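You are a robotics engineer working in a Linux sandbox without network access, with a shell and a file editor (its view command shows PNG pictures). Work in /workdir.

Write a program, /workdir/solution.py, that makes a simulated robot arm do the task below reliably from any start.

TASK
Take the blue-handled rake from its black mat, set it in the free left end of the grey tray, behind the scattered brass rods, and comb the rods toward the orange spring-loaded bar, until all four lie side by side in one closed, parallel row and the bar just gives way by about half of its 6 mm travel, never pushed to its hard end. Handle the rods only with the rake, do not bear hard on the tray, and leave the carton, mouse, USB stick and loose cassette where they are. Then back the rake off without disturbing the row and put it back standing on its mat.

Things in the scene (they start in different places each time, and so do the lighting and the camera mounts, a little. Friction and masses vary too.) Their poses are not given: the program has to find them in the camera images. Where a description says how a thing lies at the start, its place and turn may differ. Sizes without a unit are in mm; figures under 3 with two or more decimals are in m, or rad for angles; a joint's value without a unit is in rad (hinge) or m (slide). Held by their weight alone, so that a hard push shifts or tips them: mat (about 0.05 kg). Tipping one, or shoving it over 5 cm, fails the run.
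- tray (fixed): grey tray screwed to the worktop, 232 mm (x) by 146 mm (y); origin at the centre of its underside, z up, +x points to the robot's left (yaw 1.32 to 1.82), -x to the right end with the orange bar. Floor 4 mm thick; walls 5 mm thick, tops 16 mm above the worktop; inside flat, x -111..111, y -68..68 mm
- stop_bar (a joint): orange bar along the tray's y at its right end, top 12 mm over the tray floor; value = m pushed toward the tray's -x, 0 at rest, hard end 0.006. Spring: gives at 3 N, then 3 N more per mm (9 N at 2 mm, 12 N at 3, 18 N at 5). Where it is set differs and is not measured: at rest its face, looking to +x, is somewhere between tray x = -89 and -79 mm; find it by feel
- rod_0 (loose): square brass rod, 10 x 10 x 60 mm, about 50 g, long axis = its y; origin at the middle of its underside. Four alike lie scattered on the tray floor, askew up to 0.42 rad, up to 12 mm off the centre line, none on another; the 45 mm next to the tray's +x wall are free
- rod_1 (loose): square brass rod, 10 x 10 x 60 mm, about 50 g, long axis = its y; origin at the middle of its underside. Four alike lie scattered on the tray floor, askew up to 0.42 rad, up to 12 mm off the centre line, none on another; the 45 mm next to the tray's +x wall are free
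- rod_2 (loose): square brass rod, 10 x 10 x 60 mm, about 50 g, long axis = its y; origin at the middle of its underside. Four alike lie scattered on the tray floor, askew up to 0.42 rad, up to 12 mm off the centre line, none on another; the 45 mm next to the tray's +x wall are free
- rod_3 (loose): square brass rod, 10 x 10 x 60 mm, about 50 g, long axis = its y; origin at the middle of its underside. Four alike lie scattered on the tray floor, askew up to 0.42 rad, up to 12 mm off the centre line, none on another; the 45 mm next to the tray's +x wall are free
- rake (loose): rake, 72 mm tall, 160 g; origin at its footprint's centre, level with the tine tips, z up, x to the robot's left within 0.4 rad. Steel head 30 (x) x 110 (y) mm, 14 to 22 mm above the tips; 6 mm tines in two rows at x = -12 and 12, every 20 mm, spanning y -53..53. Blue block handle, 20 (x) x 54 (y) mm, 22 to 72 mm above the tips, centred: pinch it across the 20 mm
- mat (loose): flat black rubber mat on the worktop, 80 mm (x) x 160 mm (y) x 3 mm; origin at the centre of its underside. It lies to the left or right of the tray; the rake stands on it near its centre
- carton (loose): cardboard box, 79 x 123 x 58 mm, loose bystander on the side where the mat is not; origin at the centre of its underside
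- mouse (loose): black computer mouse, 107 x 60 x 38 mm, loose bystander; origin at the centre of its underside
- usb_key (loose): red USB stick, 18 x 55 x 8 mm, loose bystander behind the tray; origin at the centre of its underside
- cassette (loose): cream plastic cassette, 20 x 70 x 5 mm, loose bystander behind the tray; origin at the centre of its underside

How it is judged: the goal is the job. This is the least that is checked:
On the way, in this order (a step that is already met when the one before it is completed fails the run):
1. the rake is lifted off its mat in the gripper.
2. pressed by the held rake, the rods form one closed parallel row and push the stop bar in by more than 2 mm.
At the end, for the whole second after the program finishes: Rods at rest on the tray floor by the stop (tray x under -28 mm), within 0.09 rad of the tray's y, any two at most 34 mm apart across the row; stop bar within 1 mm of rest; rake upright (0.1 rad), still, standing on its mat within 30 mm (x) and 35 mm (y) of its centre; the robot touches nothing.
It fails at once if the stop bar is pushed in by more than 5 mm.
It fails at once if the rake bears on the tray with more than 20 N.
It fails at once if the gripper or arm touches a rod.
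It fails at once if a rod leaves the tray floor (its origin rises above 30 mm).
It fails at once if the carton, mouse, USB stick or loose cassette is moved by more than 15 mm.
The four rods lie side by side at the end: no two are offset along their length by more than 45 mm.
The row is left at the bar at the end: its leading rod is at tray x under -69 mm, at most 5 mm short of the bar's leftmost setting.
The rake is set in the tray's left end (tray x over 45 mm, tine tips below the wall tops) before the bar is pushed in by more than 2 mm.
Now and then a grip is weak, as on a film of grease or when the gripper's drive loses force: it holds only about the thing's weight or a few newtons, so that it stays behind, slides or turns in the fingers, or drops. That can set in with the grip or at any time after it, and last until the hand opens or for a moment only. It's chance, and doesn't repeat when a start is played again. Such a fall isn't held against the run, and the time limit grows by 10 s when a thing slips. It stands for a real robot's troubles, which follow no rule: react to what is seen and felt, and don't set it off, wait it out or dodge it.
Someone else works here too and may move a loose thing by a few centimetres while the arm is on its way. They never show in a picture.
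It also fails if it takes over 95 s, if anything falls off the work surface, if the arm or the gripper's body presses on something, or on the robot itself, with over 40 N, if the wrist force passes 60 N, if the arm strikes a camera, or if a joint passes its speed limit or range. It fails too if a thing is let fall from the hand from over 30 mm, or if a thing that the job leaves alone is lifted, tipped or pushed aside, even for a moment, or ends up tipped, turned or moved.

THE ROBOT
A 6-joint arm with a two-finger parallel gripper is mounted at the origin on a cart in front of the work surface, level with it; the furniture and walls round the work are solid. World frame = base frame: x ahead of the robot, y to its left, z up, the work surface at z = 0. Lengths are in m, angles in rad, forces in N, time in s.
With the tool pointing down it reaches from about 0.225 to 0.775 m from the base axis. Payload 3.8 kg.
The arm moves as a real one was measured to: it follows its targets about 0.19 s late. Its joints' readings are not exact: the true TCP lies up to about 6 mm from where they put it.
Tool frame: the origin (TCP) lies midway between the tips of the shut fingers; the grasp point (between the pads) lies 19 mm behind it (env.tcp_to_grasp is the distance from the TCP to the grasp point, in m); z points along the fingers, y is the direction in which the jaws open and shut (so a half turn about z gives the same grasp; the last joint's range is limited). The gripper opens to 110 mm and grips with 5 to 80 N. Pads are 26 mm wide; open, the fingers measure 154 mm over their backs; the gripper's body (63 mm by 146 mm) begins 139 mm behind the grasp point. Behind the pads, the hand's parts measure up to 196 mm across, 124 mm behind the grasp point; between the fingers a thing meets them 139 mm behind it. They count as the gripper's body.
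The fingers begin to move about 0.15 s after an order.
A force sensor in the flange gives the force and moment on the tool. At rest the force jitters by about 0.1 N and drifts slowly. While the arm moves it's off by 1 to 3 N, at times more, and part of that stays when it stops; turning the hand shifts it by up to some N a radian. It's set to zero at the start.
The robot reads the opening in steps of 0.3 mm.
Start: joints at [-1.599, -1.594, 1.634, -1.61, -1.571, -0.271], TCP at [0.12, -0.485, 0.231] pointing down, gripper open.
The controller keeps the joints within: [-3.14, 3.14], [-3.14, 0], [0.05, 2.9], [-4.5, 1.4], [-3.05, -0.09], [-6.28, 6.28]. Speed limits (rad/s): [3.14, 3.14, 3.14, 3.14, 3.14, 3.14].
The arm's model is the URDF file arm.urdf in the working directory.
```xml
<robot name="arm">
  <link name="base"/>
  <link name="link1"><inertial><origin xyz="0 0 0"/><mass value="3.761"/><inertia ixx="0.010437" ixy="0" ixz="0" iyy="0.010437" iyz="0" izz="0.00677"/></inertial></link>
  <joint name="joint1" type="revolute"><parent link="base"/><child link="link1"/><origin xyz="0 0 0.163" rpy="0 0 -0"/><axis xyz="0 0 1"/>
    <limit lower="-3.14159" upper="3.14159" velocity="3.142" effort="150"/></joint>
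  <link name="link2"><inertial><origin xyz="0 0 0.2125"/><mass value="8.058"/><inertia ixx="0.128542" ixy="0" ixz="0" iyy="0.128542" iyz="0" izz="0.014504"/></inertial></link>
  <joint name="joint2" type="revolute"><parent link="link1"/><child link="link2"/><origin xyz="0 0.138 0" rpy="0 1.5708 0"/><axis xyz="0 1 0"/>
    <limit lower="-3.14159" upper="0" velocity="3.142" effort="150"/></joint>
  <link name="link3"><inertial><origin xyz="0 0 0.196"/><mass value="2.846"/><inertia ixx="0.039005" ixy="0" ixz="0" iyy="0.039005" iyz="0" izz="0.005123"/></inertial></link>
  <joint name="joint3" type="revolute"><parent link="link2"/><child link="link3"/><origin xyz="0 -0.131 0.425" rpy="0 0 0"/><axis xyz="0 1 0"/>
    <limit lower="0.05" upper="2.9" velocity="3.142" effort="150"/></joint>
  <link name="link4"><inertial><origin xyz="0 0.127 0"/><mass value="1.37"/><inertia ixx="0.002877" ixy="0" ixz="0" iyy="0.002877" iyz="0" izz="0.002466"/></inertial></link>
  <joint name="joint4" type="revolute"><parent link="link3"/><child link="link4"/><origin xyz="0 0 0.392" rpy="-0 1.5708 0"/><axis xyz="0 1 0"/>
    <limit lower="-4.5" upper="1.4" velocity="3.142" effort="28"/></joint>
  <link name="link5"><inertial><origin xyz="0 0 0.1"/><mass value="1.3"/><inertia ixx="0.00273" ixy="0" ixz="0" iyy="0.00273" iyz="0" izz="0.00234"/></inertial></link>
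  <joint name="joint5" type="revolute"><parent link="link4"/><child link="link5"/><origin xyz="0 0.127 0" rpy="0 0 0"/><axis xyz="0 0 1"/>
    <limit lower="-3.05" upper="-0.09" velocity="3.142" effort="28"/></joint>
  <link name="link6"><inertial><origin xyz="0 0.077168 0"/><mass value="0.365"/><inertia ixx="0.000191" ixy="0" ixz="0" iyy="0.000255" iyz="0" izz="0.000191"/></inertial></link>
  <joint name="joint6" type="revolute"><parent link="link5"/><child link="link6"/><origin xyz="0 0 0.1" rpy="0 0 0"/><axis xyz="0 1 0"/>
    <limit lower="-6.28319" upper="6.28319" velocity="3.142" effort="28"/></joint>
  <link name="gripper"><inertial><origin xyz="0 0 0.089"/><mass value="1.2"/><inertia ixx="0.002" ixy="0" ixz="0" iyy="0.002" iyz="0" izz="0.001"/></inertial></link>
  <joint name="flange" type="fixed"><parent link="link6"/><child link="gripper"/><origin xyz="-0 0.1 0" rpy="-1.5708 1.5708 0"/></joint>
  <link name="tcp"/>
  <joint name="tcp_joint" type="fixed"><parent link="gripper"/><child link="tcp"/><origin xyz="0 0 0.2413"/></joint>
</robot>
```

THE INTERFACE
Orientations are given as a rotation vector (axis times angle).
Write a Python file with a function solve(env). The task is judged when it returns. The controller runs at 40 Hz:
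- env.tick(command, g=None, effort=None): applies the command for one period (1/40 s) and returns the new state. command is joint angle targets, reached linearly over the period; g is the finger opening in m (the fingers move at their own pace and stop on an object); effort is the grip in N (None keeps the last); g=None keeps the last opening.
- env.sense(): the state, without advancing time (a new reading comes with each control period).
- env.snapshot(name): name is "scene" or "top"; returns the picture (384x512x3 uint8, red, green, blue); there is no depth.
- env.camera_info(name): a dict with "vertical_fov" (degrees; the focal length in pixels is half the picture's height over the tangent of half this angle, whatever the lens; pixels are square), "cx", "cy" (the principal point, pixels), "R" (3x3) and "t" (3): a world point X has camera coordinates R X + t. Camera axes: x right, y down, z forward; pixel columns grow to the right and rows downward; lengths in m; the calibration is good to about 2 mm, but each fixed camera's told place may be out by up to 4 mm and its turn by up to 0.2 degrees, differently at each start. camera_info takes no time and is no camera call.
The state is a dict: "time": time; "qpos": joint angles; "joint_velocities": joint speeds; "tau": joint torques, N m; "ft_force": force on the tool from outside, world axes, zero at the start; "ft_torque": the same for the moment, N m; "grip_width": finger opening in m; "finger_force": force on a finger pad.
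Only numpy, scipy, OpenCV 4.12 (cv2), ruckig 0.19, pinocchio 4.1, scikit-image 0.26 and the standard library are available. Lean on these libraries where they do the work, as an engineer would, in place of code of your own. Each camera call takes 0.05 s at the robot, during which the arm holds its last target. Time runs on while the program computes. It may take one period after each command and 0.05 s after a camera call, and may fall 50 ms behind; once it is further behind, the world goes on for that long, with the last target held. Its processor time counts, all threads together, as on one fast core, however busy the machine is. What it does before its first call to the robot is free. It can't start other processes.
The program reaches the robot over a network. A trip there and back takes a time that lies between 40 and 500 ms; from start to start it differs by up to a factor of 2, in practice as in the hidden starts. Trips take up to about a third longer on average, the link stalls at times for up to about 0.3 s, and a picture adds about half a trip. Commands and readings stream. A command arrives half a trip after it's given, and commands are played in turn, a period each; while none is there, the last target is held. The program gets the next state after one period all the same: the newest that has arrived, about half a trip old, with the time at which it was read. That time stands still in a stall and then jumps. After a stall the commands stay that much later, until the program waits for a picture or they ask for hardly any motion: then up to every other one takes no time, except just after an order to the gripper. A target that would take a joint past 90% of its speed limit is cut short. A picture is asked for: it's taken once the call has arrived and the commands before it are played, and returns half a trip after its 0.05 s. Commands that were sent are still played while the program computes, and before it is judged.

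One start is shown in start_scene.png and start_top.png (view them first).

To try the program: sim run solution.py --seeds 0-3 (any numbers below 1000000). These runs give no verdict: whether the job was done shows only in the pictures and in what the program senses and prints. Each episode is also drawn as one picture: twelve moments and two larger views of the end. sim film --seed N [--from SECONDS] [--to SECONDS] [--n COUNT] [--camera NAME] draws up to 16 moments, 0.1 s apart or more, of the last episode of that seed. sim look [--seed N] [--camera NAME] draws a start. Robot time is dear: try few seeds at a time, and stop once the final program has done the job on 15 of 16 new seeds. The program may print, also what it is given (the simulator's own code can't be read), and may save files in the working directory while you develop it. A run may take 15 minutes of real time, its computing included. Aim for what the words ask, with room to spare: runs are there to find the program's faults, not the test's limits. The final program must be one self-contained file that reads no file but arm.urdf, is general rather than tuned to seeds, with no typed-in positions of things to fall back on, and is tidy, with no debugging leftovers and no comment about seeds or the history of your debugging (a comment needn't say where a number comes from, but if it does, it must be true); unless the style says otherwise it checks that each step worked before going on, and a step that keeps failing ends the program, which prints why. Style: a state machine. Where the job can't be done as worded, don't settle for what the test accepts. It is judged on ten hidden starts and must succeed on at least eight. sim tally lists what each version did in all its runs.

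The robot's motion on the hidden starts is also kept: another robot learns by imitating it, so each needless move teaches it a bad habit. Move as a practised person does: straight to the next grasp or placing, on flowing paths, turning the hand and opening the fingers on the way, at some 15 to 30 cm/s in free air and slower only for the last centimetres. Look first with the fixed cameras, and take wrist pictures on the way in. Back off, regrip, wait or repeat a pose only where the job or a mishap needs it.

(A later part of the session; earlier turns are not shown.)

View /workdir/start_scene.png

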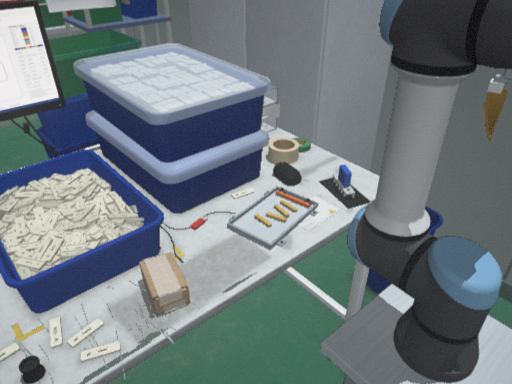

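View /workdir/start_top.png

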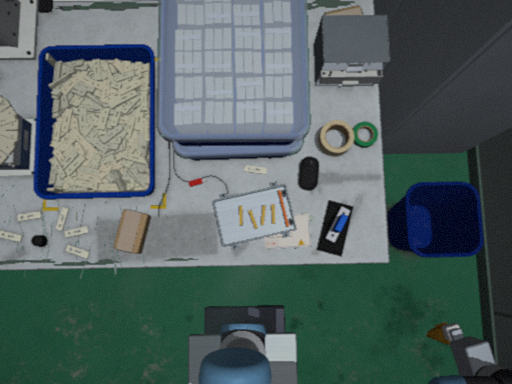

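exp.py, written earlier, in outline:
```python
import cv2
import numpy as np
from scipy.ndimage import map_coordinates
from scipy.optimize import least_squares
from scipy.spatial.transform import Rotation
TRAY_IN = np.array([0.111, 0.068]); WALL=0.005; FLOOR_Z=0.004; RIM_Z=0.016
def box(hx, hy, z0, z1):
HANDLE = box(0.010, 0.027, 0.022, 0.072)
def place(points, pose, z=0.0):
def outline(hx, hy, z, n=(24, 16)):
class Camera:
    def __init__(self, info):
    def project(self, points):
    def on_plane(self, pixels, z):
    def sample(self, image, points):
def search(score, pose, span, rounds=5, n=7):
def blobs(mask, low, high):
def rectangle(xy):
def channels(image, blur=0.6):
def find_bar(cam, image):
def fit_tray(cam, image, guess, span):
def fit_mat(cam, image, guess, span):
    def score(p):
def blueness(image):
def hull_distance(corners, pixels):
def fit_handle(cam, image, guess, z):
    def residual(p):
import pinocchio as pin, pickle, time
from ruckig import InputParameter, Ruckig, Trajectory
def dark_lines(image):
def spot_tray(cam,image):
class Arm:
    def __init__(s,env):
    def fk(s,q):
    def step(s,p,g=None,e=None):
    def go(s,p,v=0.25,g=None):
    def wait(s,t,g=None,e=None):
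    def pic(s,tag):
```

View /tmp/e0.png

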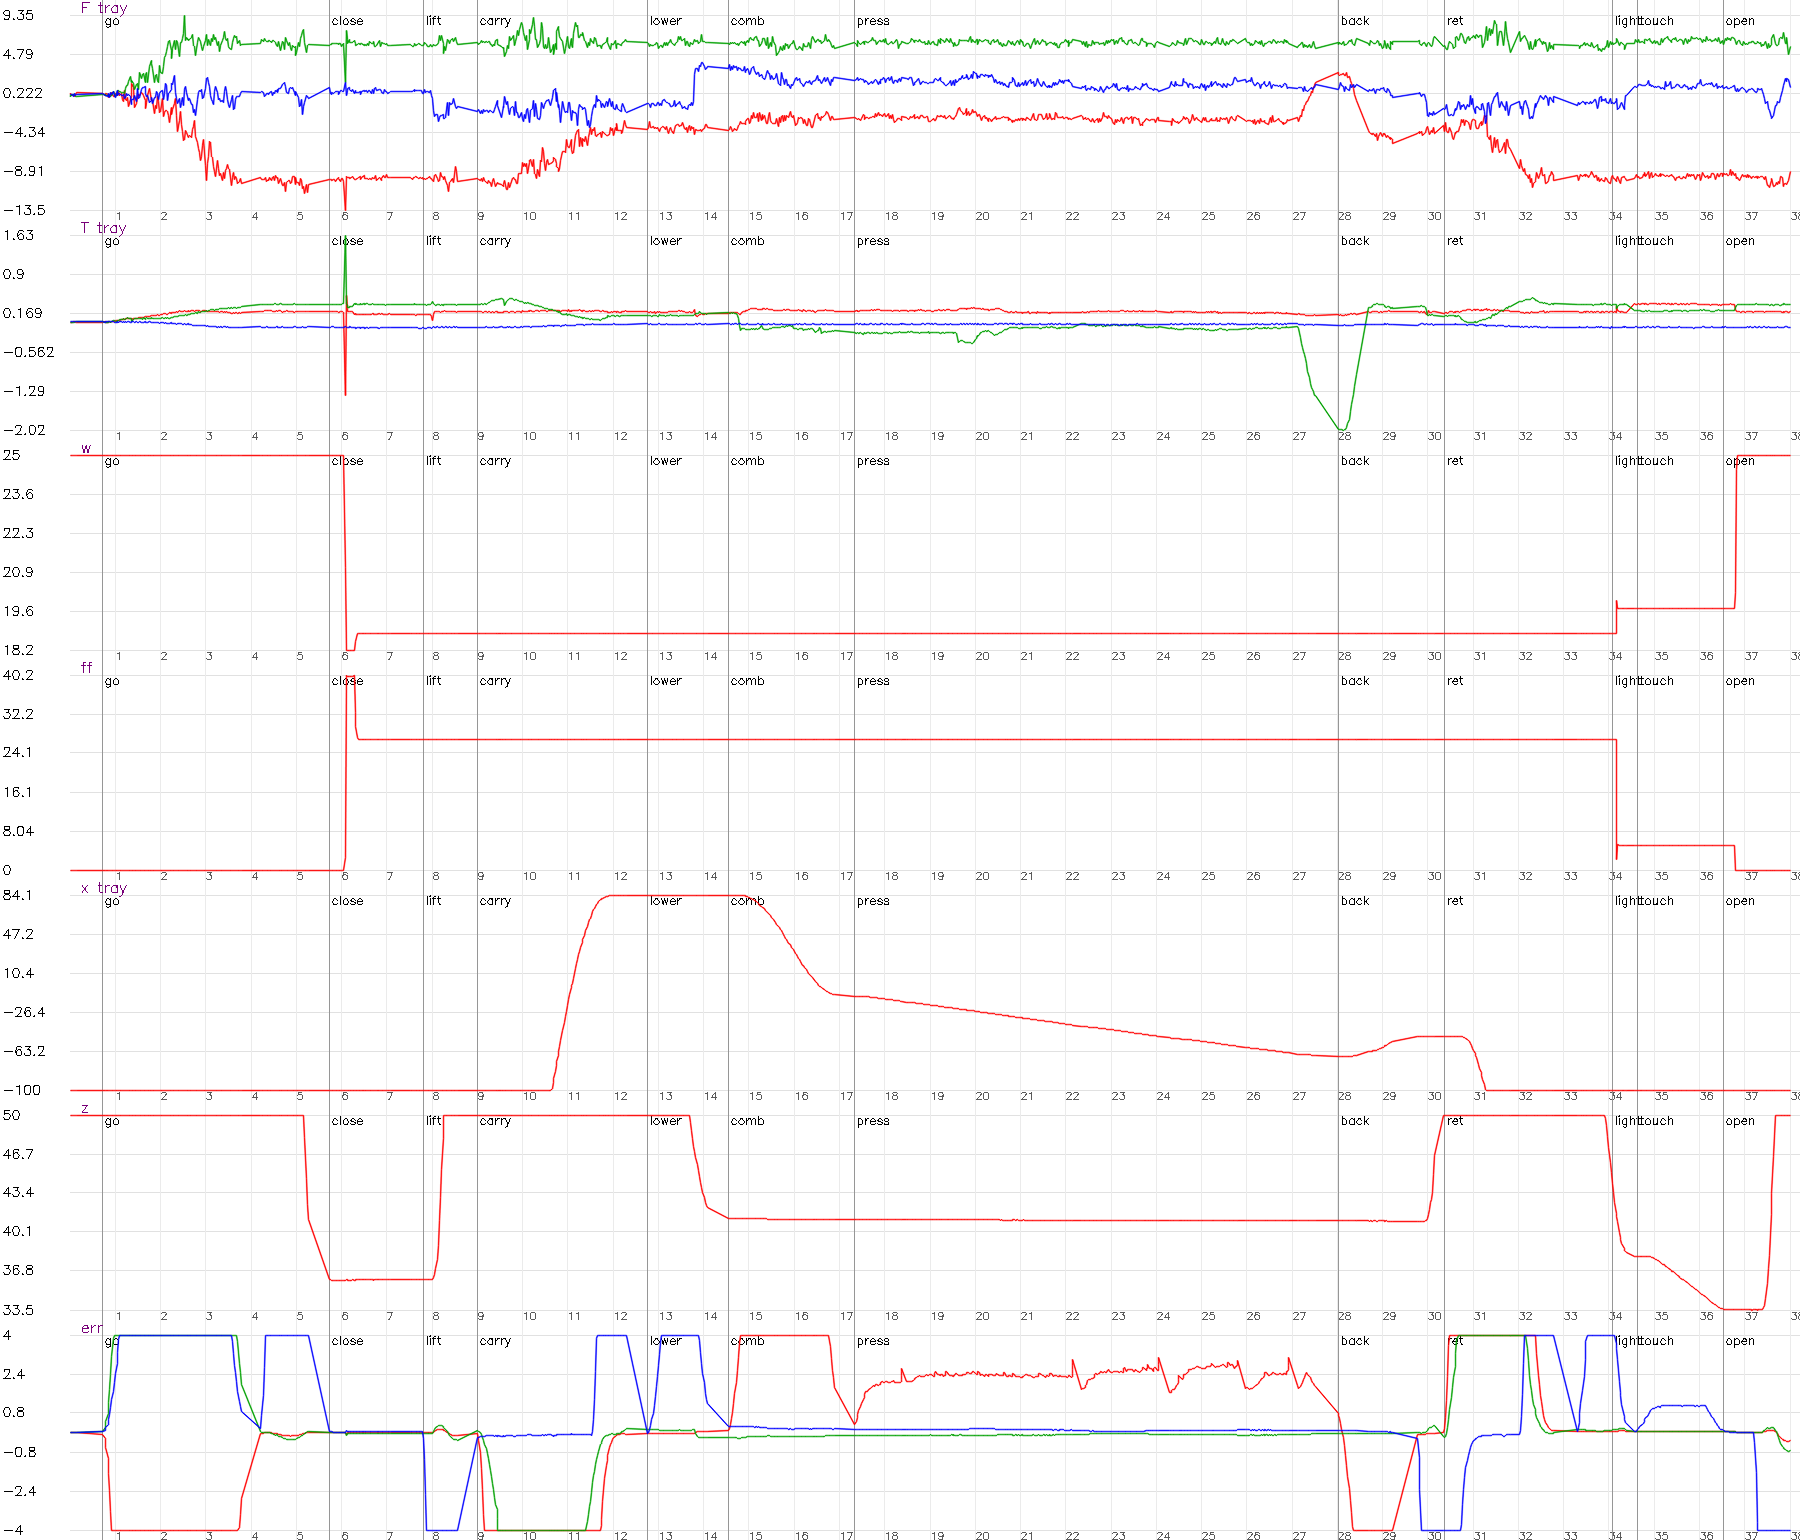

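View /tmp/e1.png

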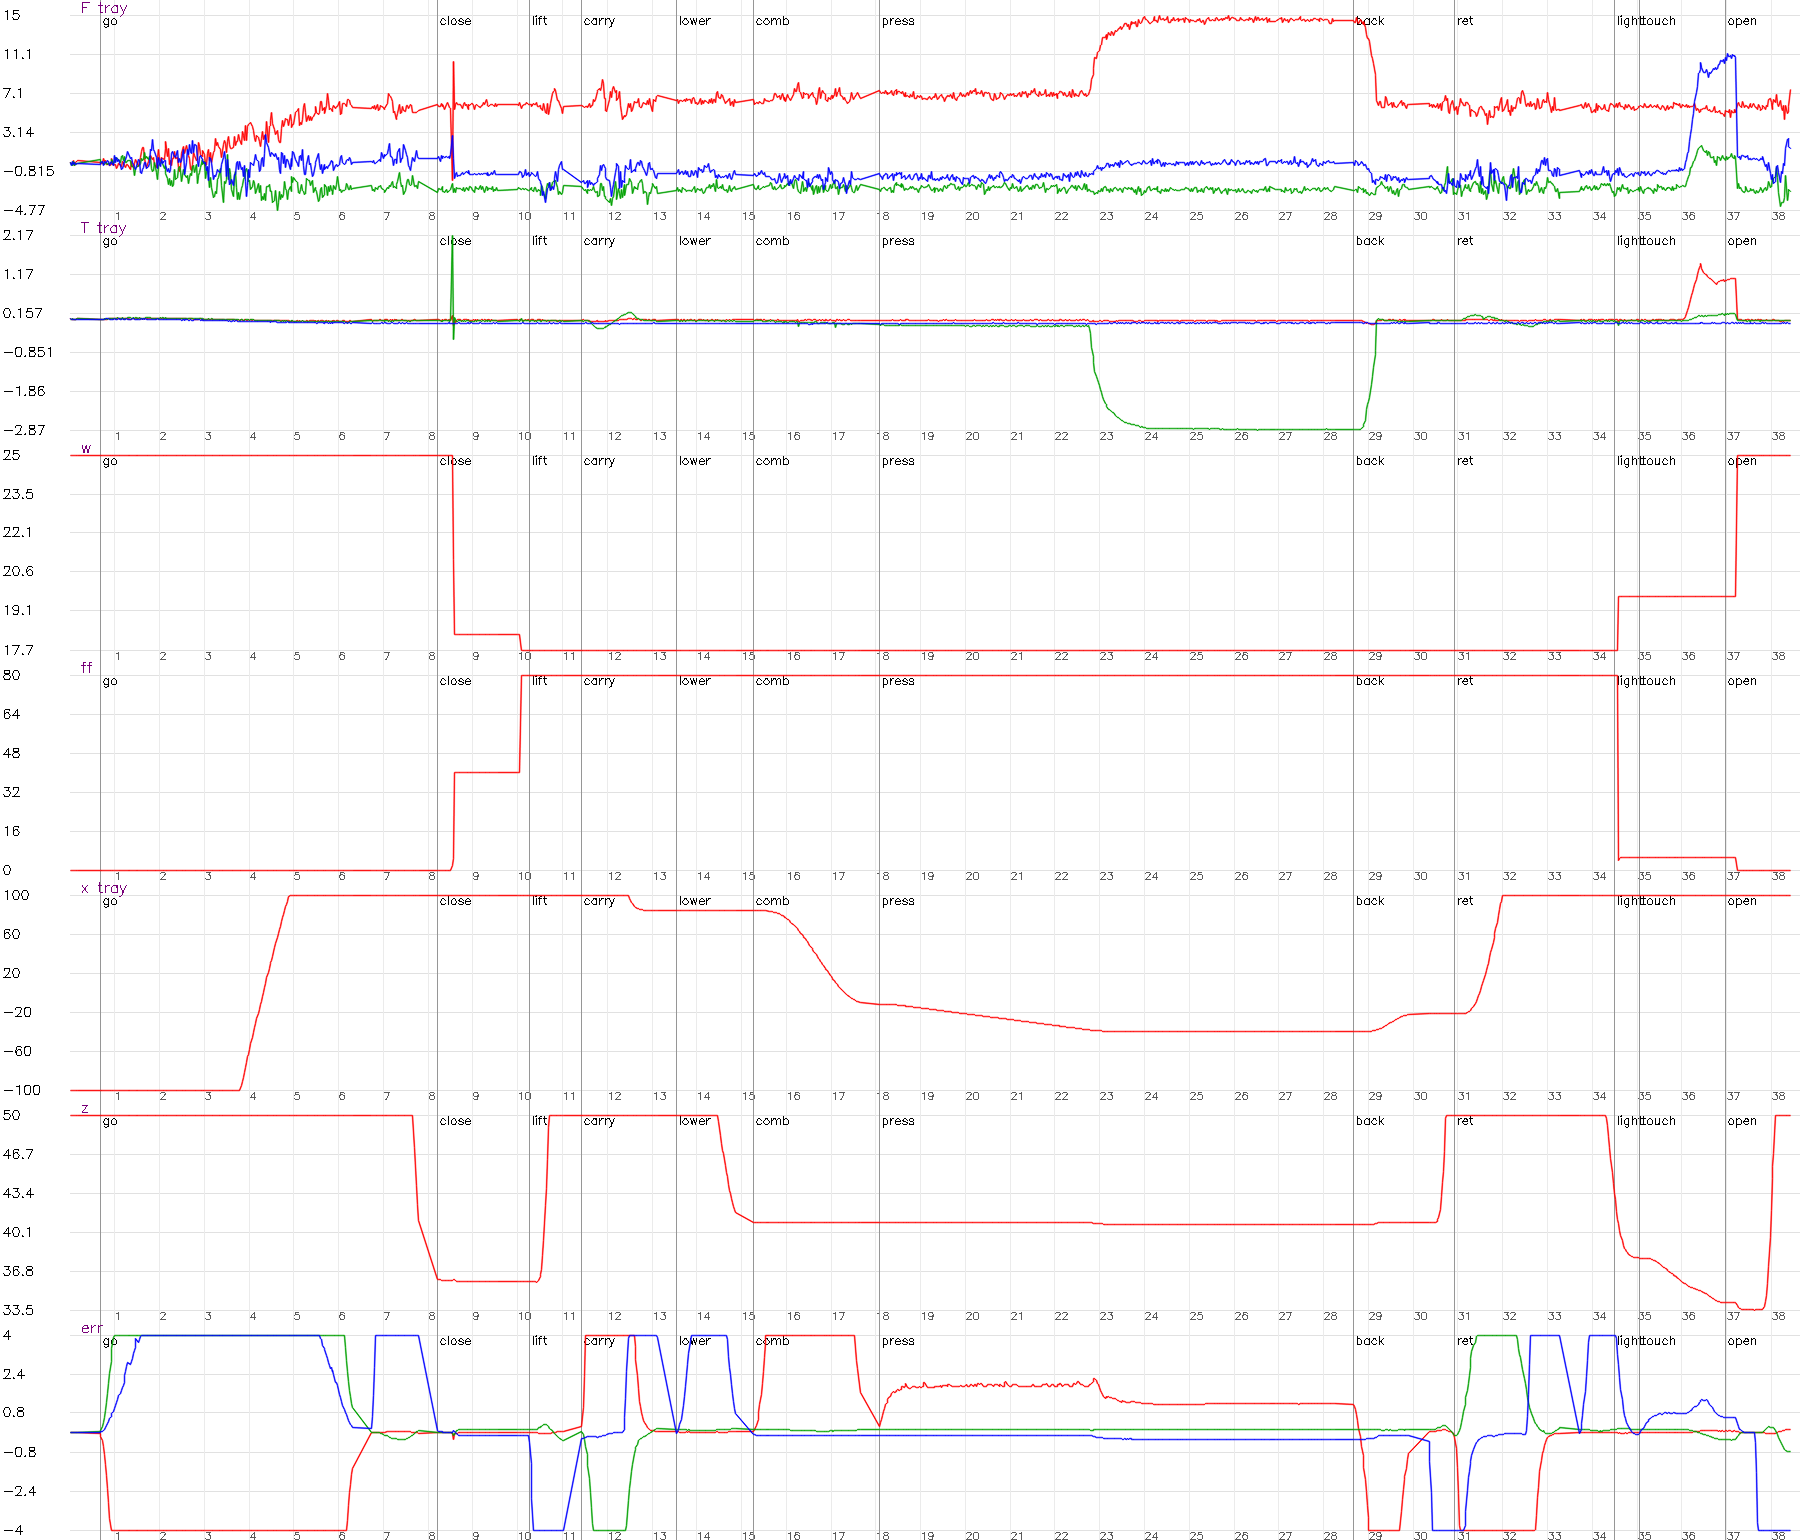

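```bash
cd /workdir; cat > /tmp/occ.py <<'E'
import sys;sys.path.insert(0,'/workdir')
from exp import *
class E:
    def sense(s): return dict(qpos=[-1.599, -1.594, 1.634, -1.61, -1.571, -0.271])
    def tick(s,q,*a): return dict(qpos=q)
def clear(A,eye,P):
    pin.forwardKinematics(A.m,A.d,A.q)
    o=[A.d.oMi[i] for i in range(1,7)]
    segs={'upper':(o[1].translation,o[1].act(np.array([0,0,.425]))),'fore':(o[2].translation,o[3].translation),'w1':(o[3].translation,o[4].translation),'w2':(o[4].translation,o[5].translation),'w3':(o[5].translation,o[5].act(np.array([0,.18,0])))}
    ray=eye+(P-eye)*np.linspace(0,1,300)[:,None]
    return {k:round(np.linalg.norm(ray[:,None]-(a+(b-a)*np.linspace(0,1,40)[:,None]),axis=2).min(),3) for k,(a,b) in segs.items()}
sc=np.array([-.13,.555,.66]);top=np.array([.372,-.015,1.35])
for x in(.42,.47,.52):
  for y in(-.18,-.27,-.36):
    A=Arm(E());A.go([x,y,.125,1.57]);P=np.array([x,y,.05]);a=clear(A,sc,P)['upper'];b=clear(A,top,P)
    A.go([x-.07,y-.04,.14,1.57]);c=clear(A,top,P);d=clear(A,sc,P)['upper']
    A.go([x,y+.07,.1,1.57]);e=clear(A,sc,P)['upper']
    print(x,y,'scene',a,d,e,'top',min(b.values()),min(c.values()))
E
python3 /tmp/occ.py; python3 - <<'E'
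import pickle,cv2,numpy as np
o=[]
for s in(0,1):
    d=pickle.load(open(f'/workdir/data/e{s}.pkl','rb'))
    o.append(np.vstack([np.hstack([d['pics'][i][n] for i in(1,8,11)]) for n in('scene','top')]))
cv2.imwrite('/tmp/a.png',np.vstack(o)[...,::-1])
E
```

View /tmp/a.png

```text
0.42 -0.18 scene 0.097 0.092 0.108 top 0.03 0.094
0.42 -0.27 scene 0.063 0.061 0.068 top 0.043 0.107
0.42 -0.36 scene 0.035 0.038 0.036 top 0.051 0.118
0.47 -0.18 scene 0.115 0.114 0.122 top 0.024 0.088
0.47 -0.27 scene 0.082 0.083 0.085 top 0.037 0.102
0.47 -0.36 scene 0.054 0.059 0.054 top 0.046 0.112
0.52 -0.18 scene 0.13 0.133 0.133 top 0.018 0.083
0.52 -0.27 scene 0.098 0.102 0.099 top 0.031 0.098
0.52 -0.36 scene 0.07 0.078 0.069 top 0.042 0.107
```

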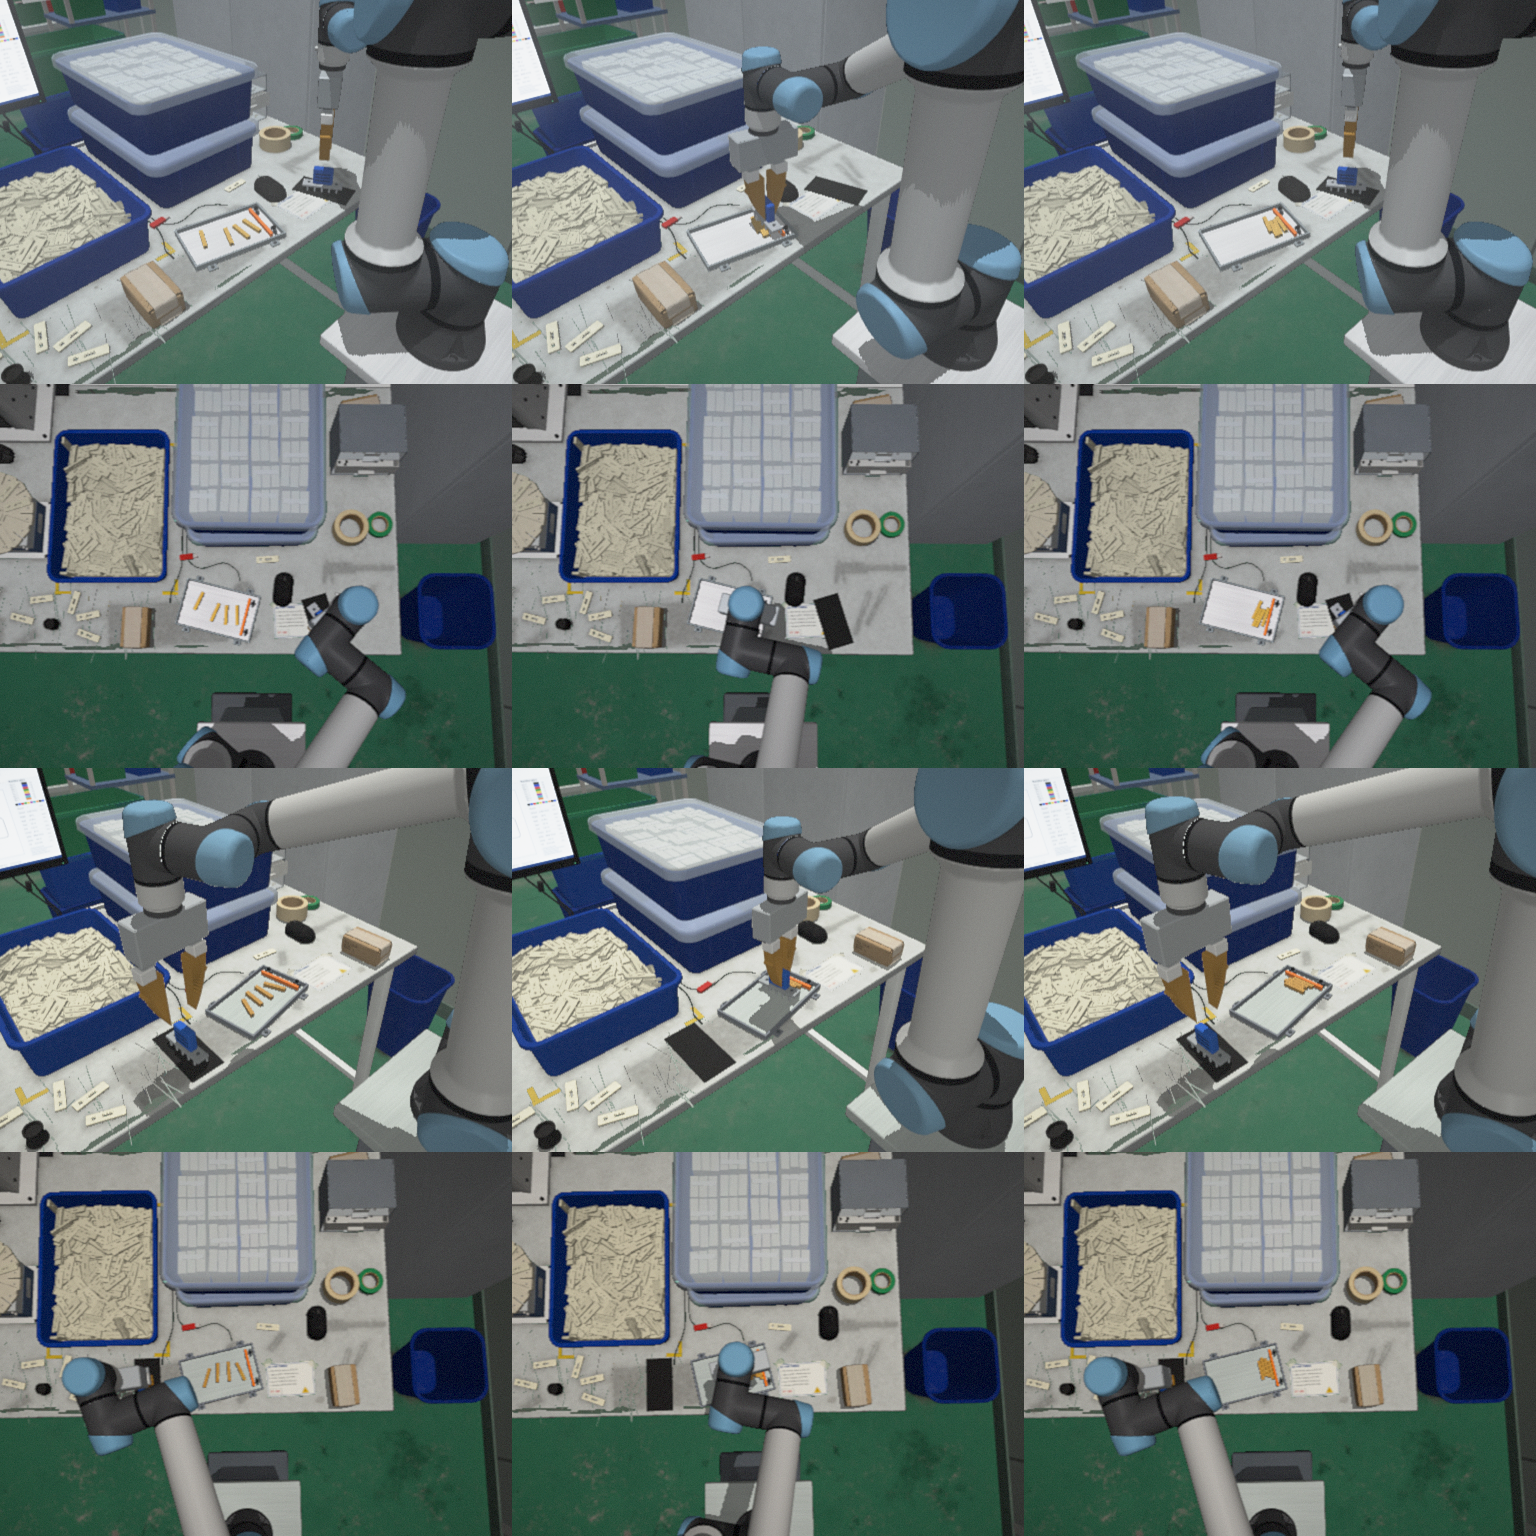

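```bash
cd /workdir; cat > /tmp/z.py <<'E'
import sys;sys.path.insert(0,'/workdir')
from exp import *
rows=[]
for s in range(4):
    d=pickle.load(open(f'data/s{s}.pkl','rb'));top,sc=Camera(d['top_info']),Camera(d['scene_info'])
    v,g=spot_tray(sc,d['scene']);t2,_=fit_tray(sc,d['scene'],g,[.008,.008,.04]);t1,_=fit_tray(top,d['top'],t2,[.016,.016,.03])
    r=[]
    for c,im,t in((sc,d['scene'],t2),(top,d['top'],t1)):
        k=8;ctr=np.round(c.project(np.array([*t[:2],0]))).astype(int);lo=ctr-[56,32]
        o=cv2.resize(im[lo[1]:lo[1]+64,lo[0]:lo[0]+112],None,fx=k,fy=k,interpolation=cv2.INTER_CUBIC)
        for P,col in((outline(.116,.073,0),(255,0,0)),(outline(.111,.068,.016),(0,255,0)),(outline(.111,.068,.004),(0,0,255))):
            for u in c.project(place(P,t)): cv2.circle(o,tuple(np.round((u-lo+.5)*k-.5).astype(int)),1,col,-1)
        r.append(o)
    rows.append(np.hstack(r))
cv2.imwrite('/tmp/a.png',np.vstack(rows)[...,::-1])
E
python3 /tmp/z.py
```

View /tmp/a.png

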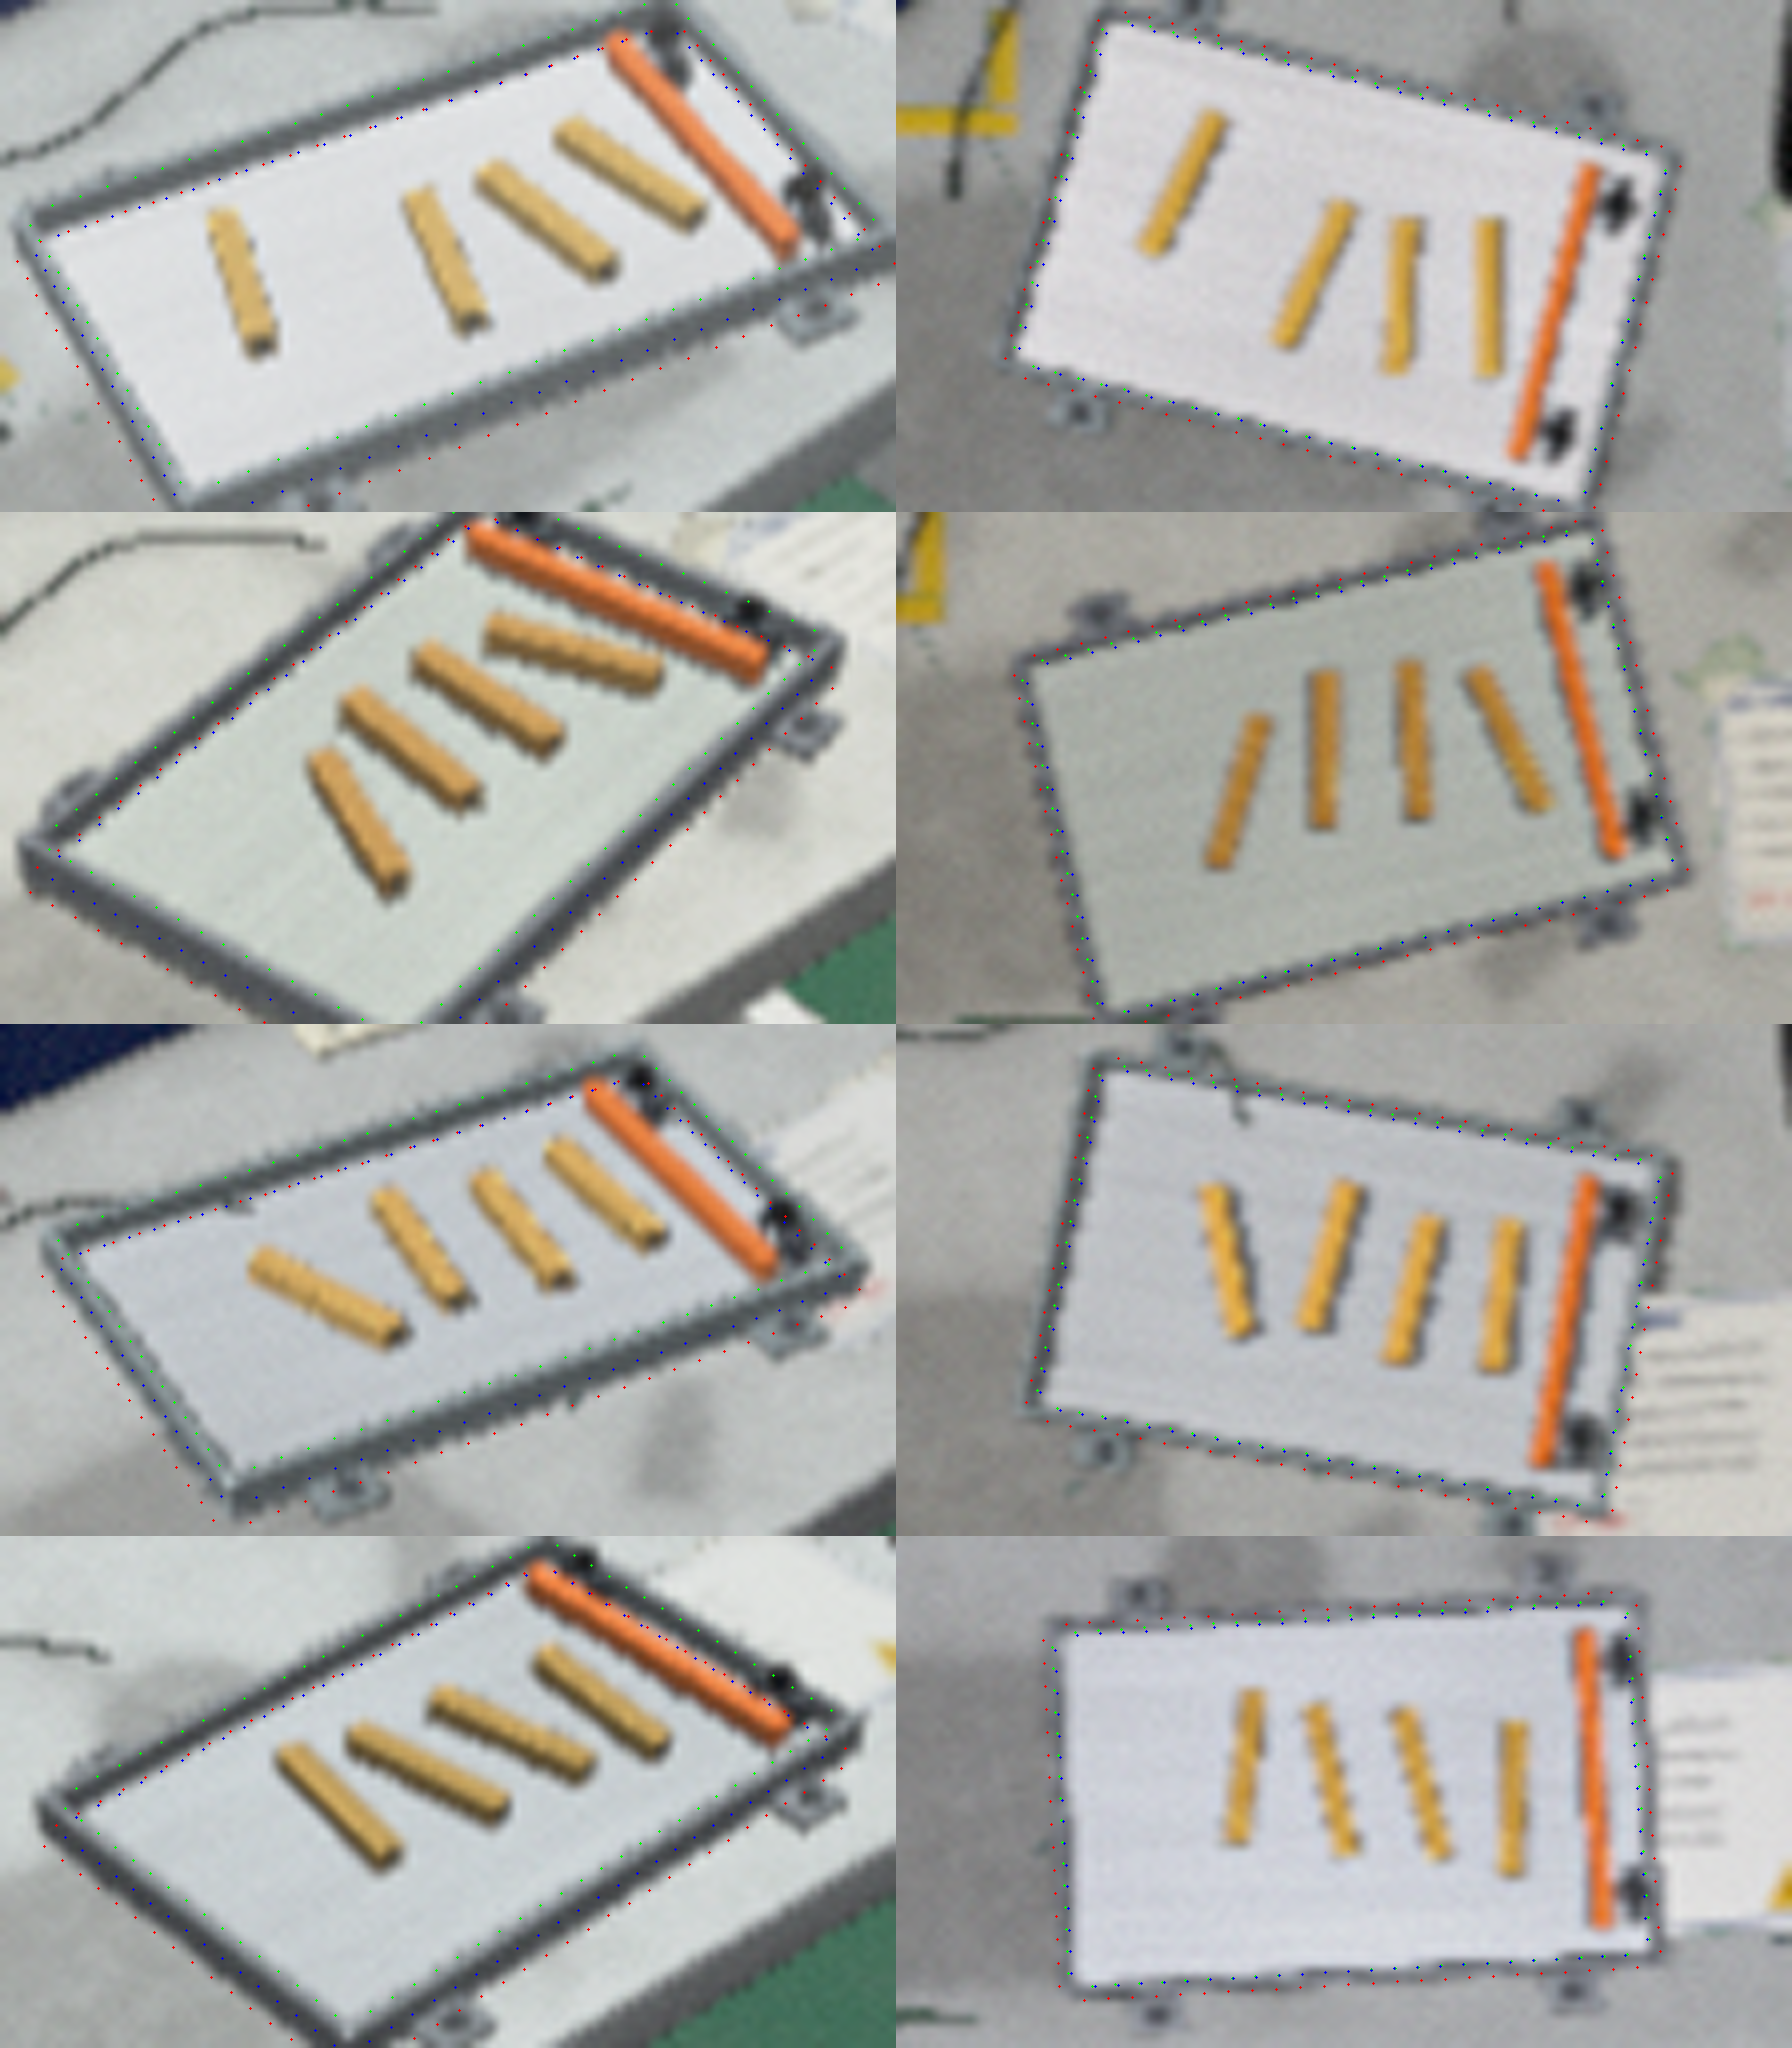

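```bash
cd /workdir; cat > /tmp/h.py <<'E'
import sys;sys.path.insert(0,'/workdir')
from exp import *
np.set_printoptions(precision=4,suppress=True,linewidth=160)
def rbox(c,sh=0):
    h=np.array([.010,.027,.025])-sh
    return np.vstack([box(h[0]-c*(i!=0),h[1]-c*(i!=1),.047-h[2]+c*(i!=2)*0,.047+h[2]-c*(i!=2)) for i in range(3)])
def seenmap(im):
    v=cv2.GaussianBlur(blueness(im),(0,0),0.5)
    lvl=np.clip(cv2.dilate(v,np.ones((3,3))),35,70)
    return np.clip((v-8)/(lvl-8),0,1)
def fit(cam,im,guess,z,M=None):
    s=seenmap(im);uv=cam.project(place(HANDLE,guess,z));lo,hi=(uv.min(0)-7).astype(int),(uv.max(0)+8).astype(int)
    pix=np.mgrid[lo[0]:hi[0],lo[1]:hi[1]].reshape(2,-1).T;seen=s[pix[:,1],pix[:,0]]
    def res(p): return np.clip(.5-hull_distance(cam.project(place(rbox(p[3]-1,p[4]-1) if M is None else M,p[:3],z)),pix)/2.,0,1)-seen
    f=least_squares(res,[*guess,1.002,1.] if M is None else guess,diff_step=1e-4,x_scale=[.002,.002,.05,.001,.001][:5 if M is None else 3])
    sh=hi-lo
    return f.x,2*f.cost/seen.sum(),np.hstack([seen.reshape(sh).T,.5+f.fun.reshape(sh).T])
T=[]
for s in range(4):
    d=pickle.load(open(f'data/s{s}.pkl','rb'));top,sc=Camera(d['top_info']),Camera(d['scene_info'])
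    h=[rectangle(top.on_plane(p,0.065)[:,:2]) for p in blobs(blueness(d['top'])>30,80,320)]
    h=[x for x in h if .04<x[3]<.08 and .012<x[2]<.045][0];g=[*h[0],h[1]]
    m1,_=fit_mat(top,d['top'],g,[.025,.025,.4]);m2,_=fit_mat(sc,d['scene'],m1,[.02,.02,.1]);print(s,'pca',h[1],'mat diff',m2-m1)
    for c,n in((top,'top'),(sc,'scene')):
        x,e,v=fit(c,d[n],g,MAT_Z);x2,e2,v=fit(c,d[n],g,MAT_Z,rbox(.003,0));print('  ',n,x-[0,0,0,1,1],round(e,3),x2,round(e2,3));T.append(cv2.resize(v,(600,300),interpolation=cv2.INTER_NEAREST))
cv2.imwrite('/tmp/a.png',(np.vstack([np.hstack(T[i:i+2]) for i in range(0,8,2)]).clip(0,1)*255).astype(np.uint8))
d=pickle.load(open('data/e1.pkl','rb'));L=[l for l in d['log'] if l['tag']=='press'];ax=np.array([np.cos(d['tray'][2]),np.sin(d['tray'][2])])
for l in L[180:260:3]: print(round(l['time'],2),np.round([(l['cmd'][:2]-d['tray'][:2])@ax*1e3,(l['pose'][:2]-d['tray'][:2])@ax*1e3,l['ft_force'][:2]@ax,l['ft_torque'][:2]@[ax[1],-ax[0]]],2))
E
python3 /tmp/h.py
```

View /tmp/a.png

```text
0 pca 2.1701658866644262 mat diff [-0.0088  0.0008  0.    ]
   top [ 0.4592 -0.2094  2.1706  0.0007  0.0016] 0.014 [ 0.4591 -0.2093  2.1671] 0.054
   scene [ 0.4504 -0.2084  2.1757  0.0033  0.0011] 0.036 [ 0.4503 -0.2083  2.1991] 0.064
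1 pca 1.701680888987881 mat diff [ 0.0023 -0.0033  0.0087]
   top [0.4392 0.3057 1.6797 0.0013 0.0019] 0.027 [0.4393 0.3052 1.6884] 0.084
   scene [0.4419 0.2987 1.702  0.003  0.0009] 0.029 [0.4419 0.2988 1.6468] 0.059
2 pca 1.836327056964639 mat diff [-0.0072  0.0022  0.0012]
   top [ 0.4659  0.3889  1.8386 -0.0068  0.0092] 0.055 [0.4658 0.3882 1.8771] 0.163
   scene [0.4588 0.3875 1.87   0.0023 0.0011] 0.308 [0.4592 0.3874 1.826 ] 0.326
3 pca 1.5816505496019606 mat diff [0.0022 0.0038 0.005 ]
   top [0.4476 0.2684 1.5872 0.0017 0.0016] 0.04 [0.4475 0.2686 1.5878] 0.092
   scene [0.4504 0.2685 1.5917 0.0021 0.0013] 0.034 [0.4506 0.2685 1.5452] 0.071
22.57 [-39.15 -37.19   7.25   0.19]
22.65 [-39.6  -37.69   6.88   0.19]
22.73 [-40.05 -38.15   6.84   0.19]
22.79 [-40.5  -38.52   7.51   0.38]
22.87 [-40.95 -38.75   9.59   1.12]
22.95 [-41.04 -39.01  11.18   1.56]
23.02 [-41.04 -39.31  11.94   1.82]
23.09 [-41.09 -39.62  12.72   2.09]
23.16 [-41.23 -39.81  12.52   2.25]
23.25 [-41.37 -39.95  12.96   2.37]
23.31 [-41.4  -40.01  12.97   2.42]
23.4 [-41.47 -40.14  13.44   2.54]
23.47 [-41.47 -40.21  13.79   2.6 ]
23.53 [-41.54 -40.25  13.87   2.65]
23.62 [-41.54 -40.31  13.83   2.69]
23.7 [-41.62 -40.34  14.39   2.73]
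23.77 [-41.62 -40.37  14.2    2.74]
23.83 [-41.62 -40.38  13.85   2.75]
23.92 [-41.62 -40.41  14.14   2.79]
24.0 [-41.62 -40.44  14.83   2.81]
24.07 [-41.62 -40.45  14.49   2.83]
24.15 [-41.62 -40.45  14.29   2.82]
24.22 [-41.62 -40.46  14.84   2.83]
24.29 [-41.62 -40.46  14.28   2.84]
24.37 [-41.62 -40.46  14.5    2.83]
24.44 [-41.62 -40.46  14.41   2.84]
24.52 [-41.62 -40.46  14.83   2.84]
```

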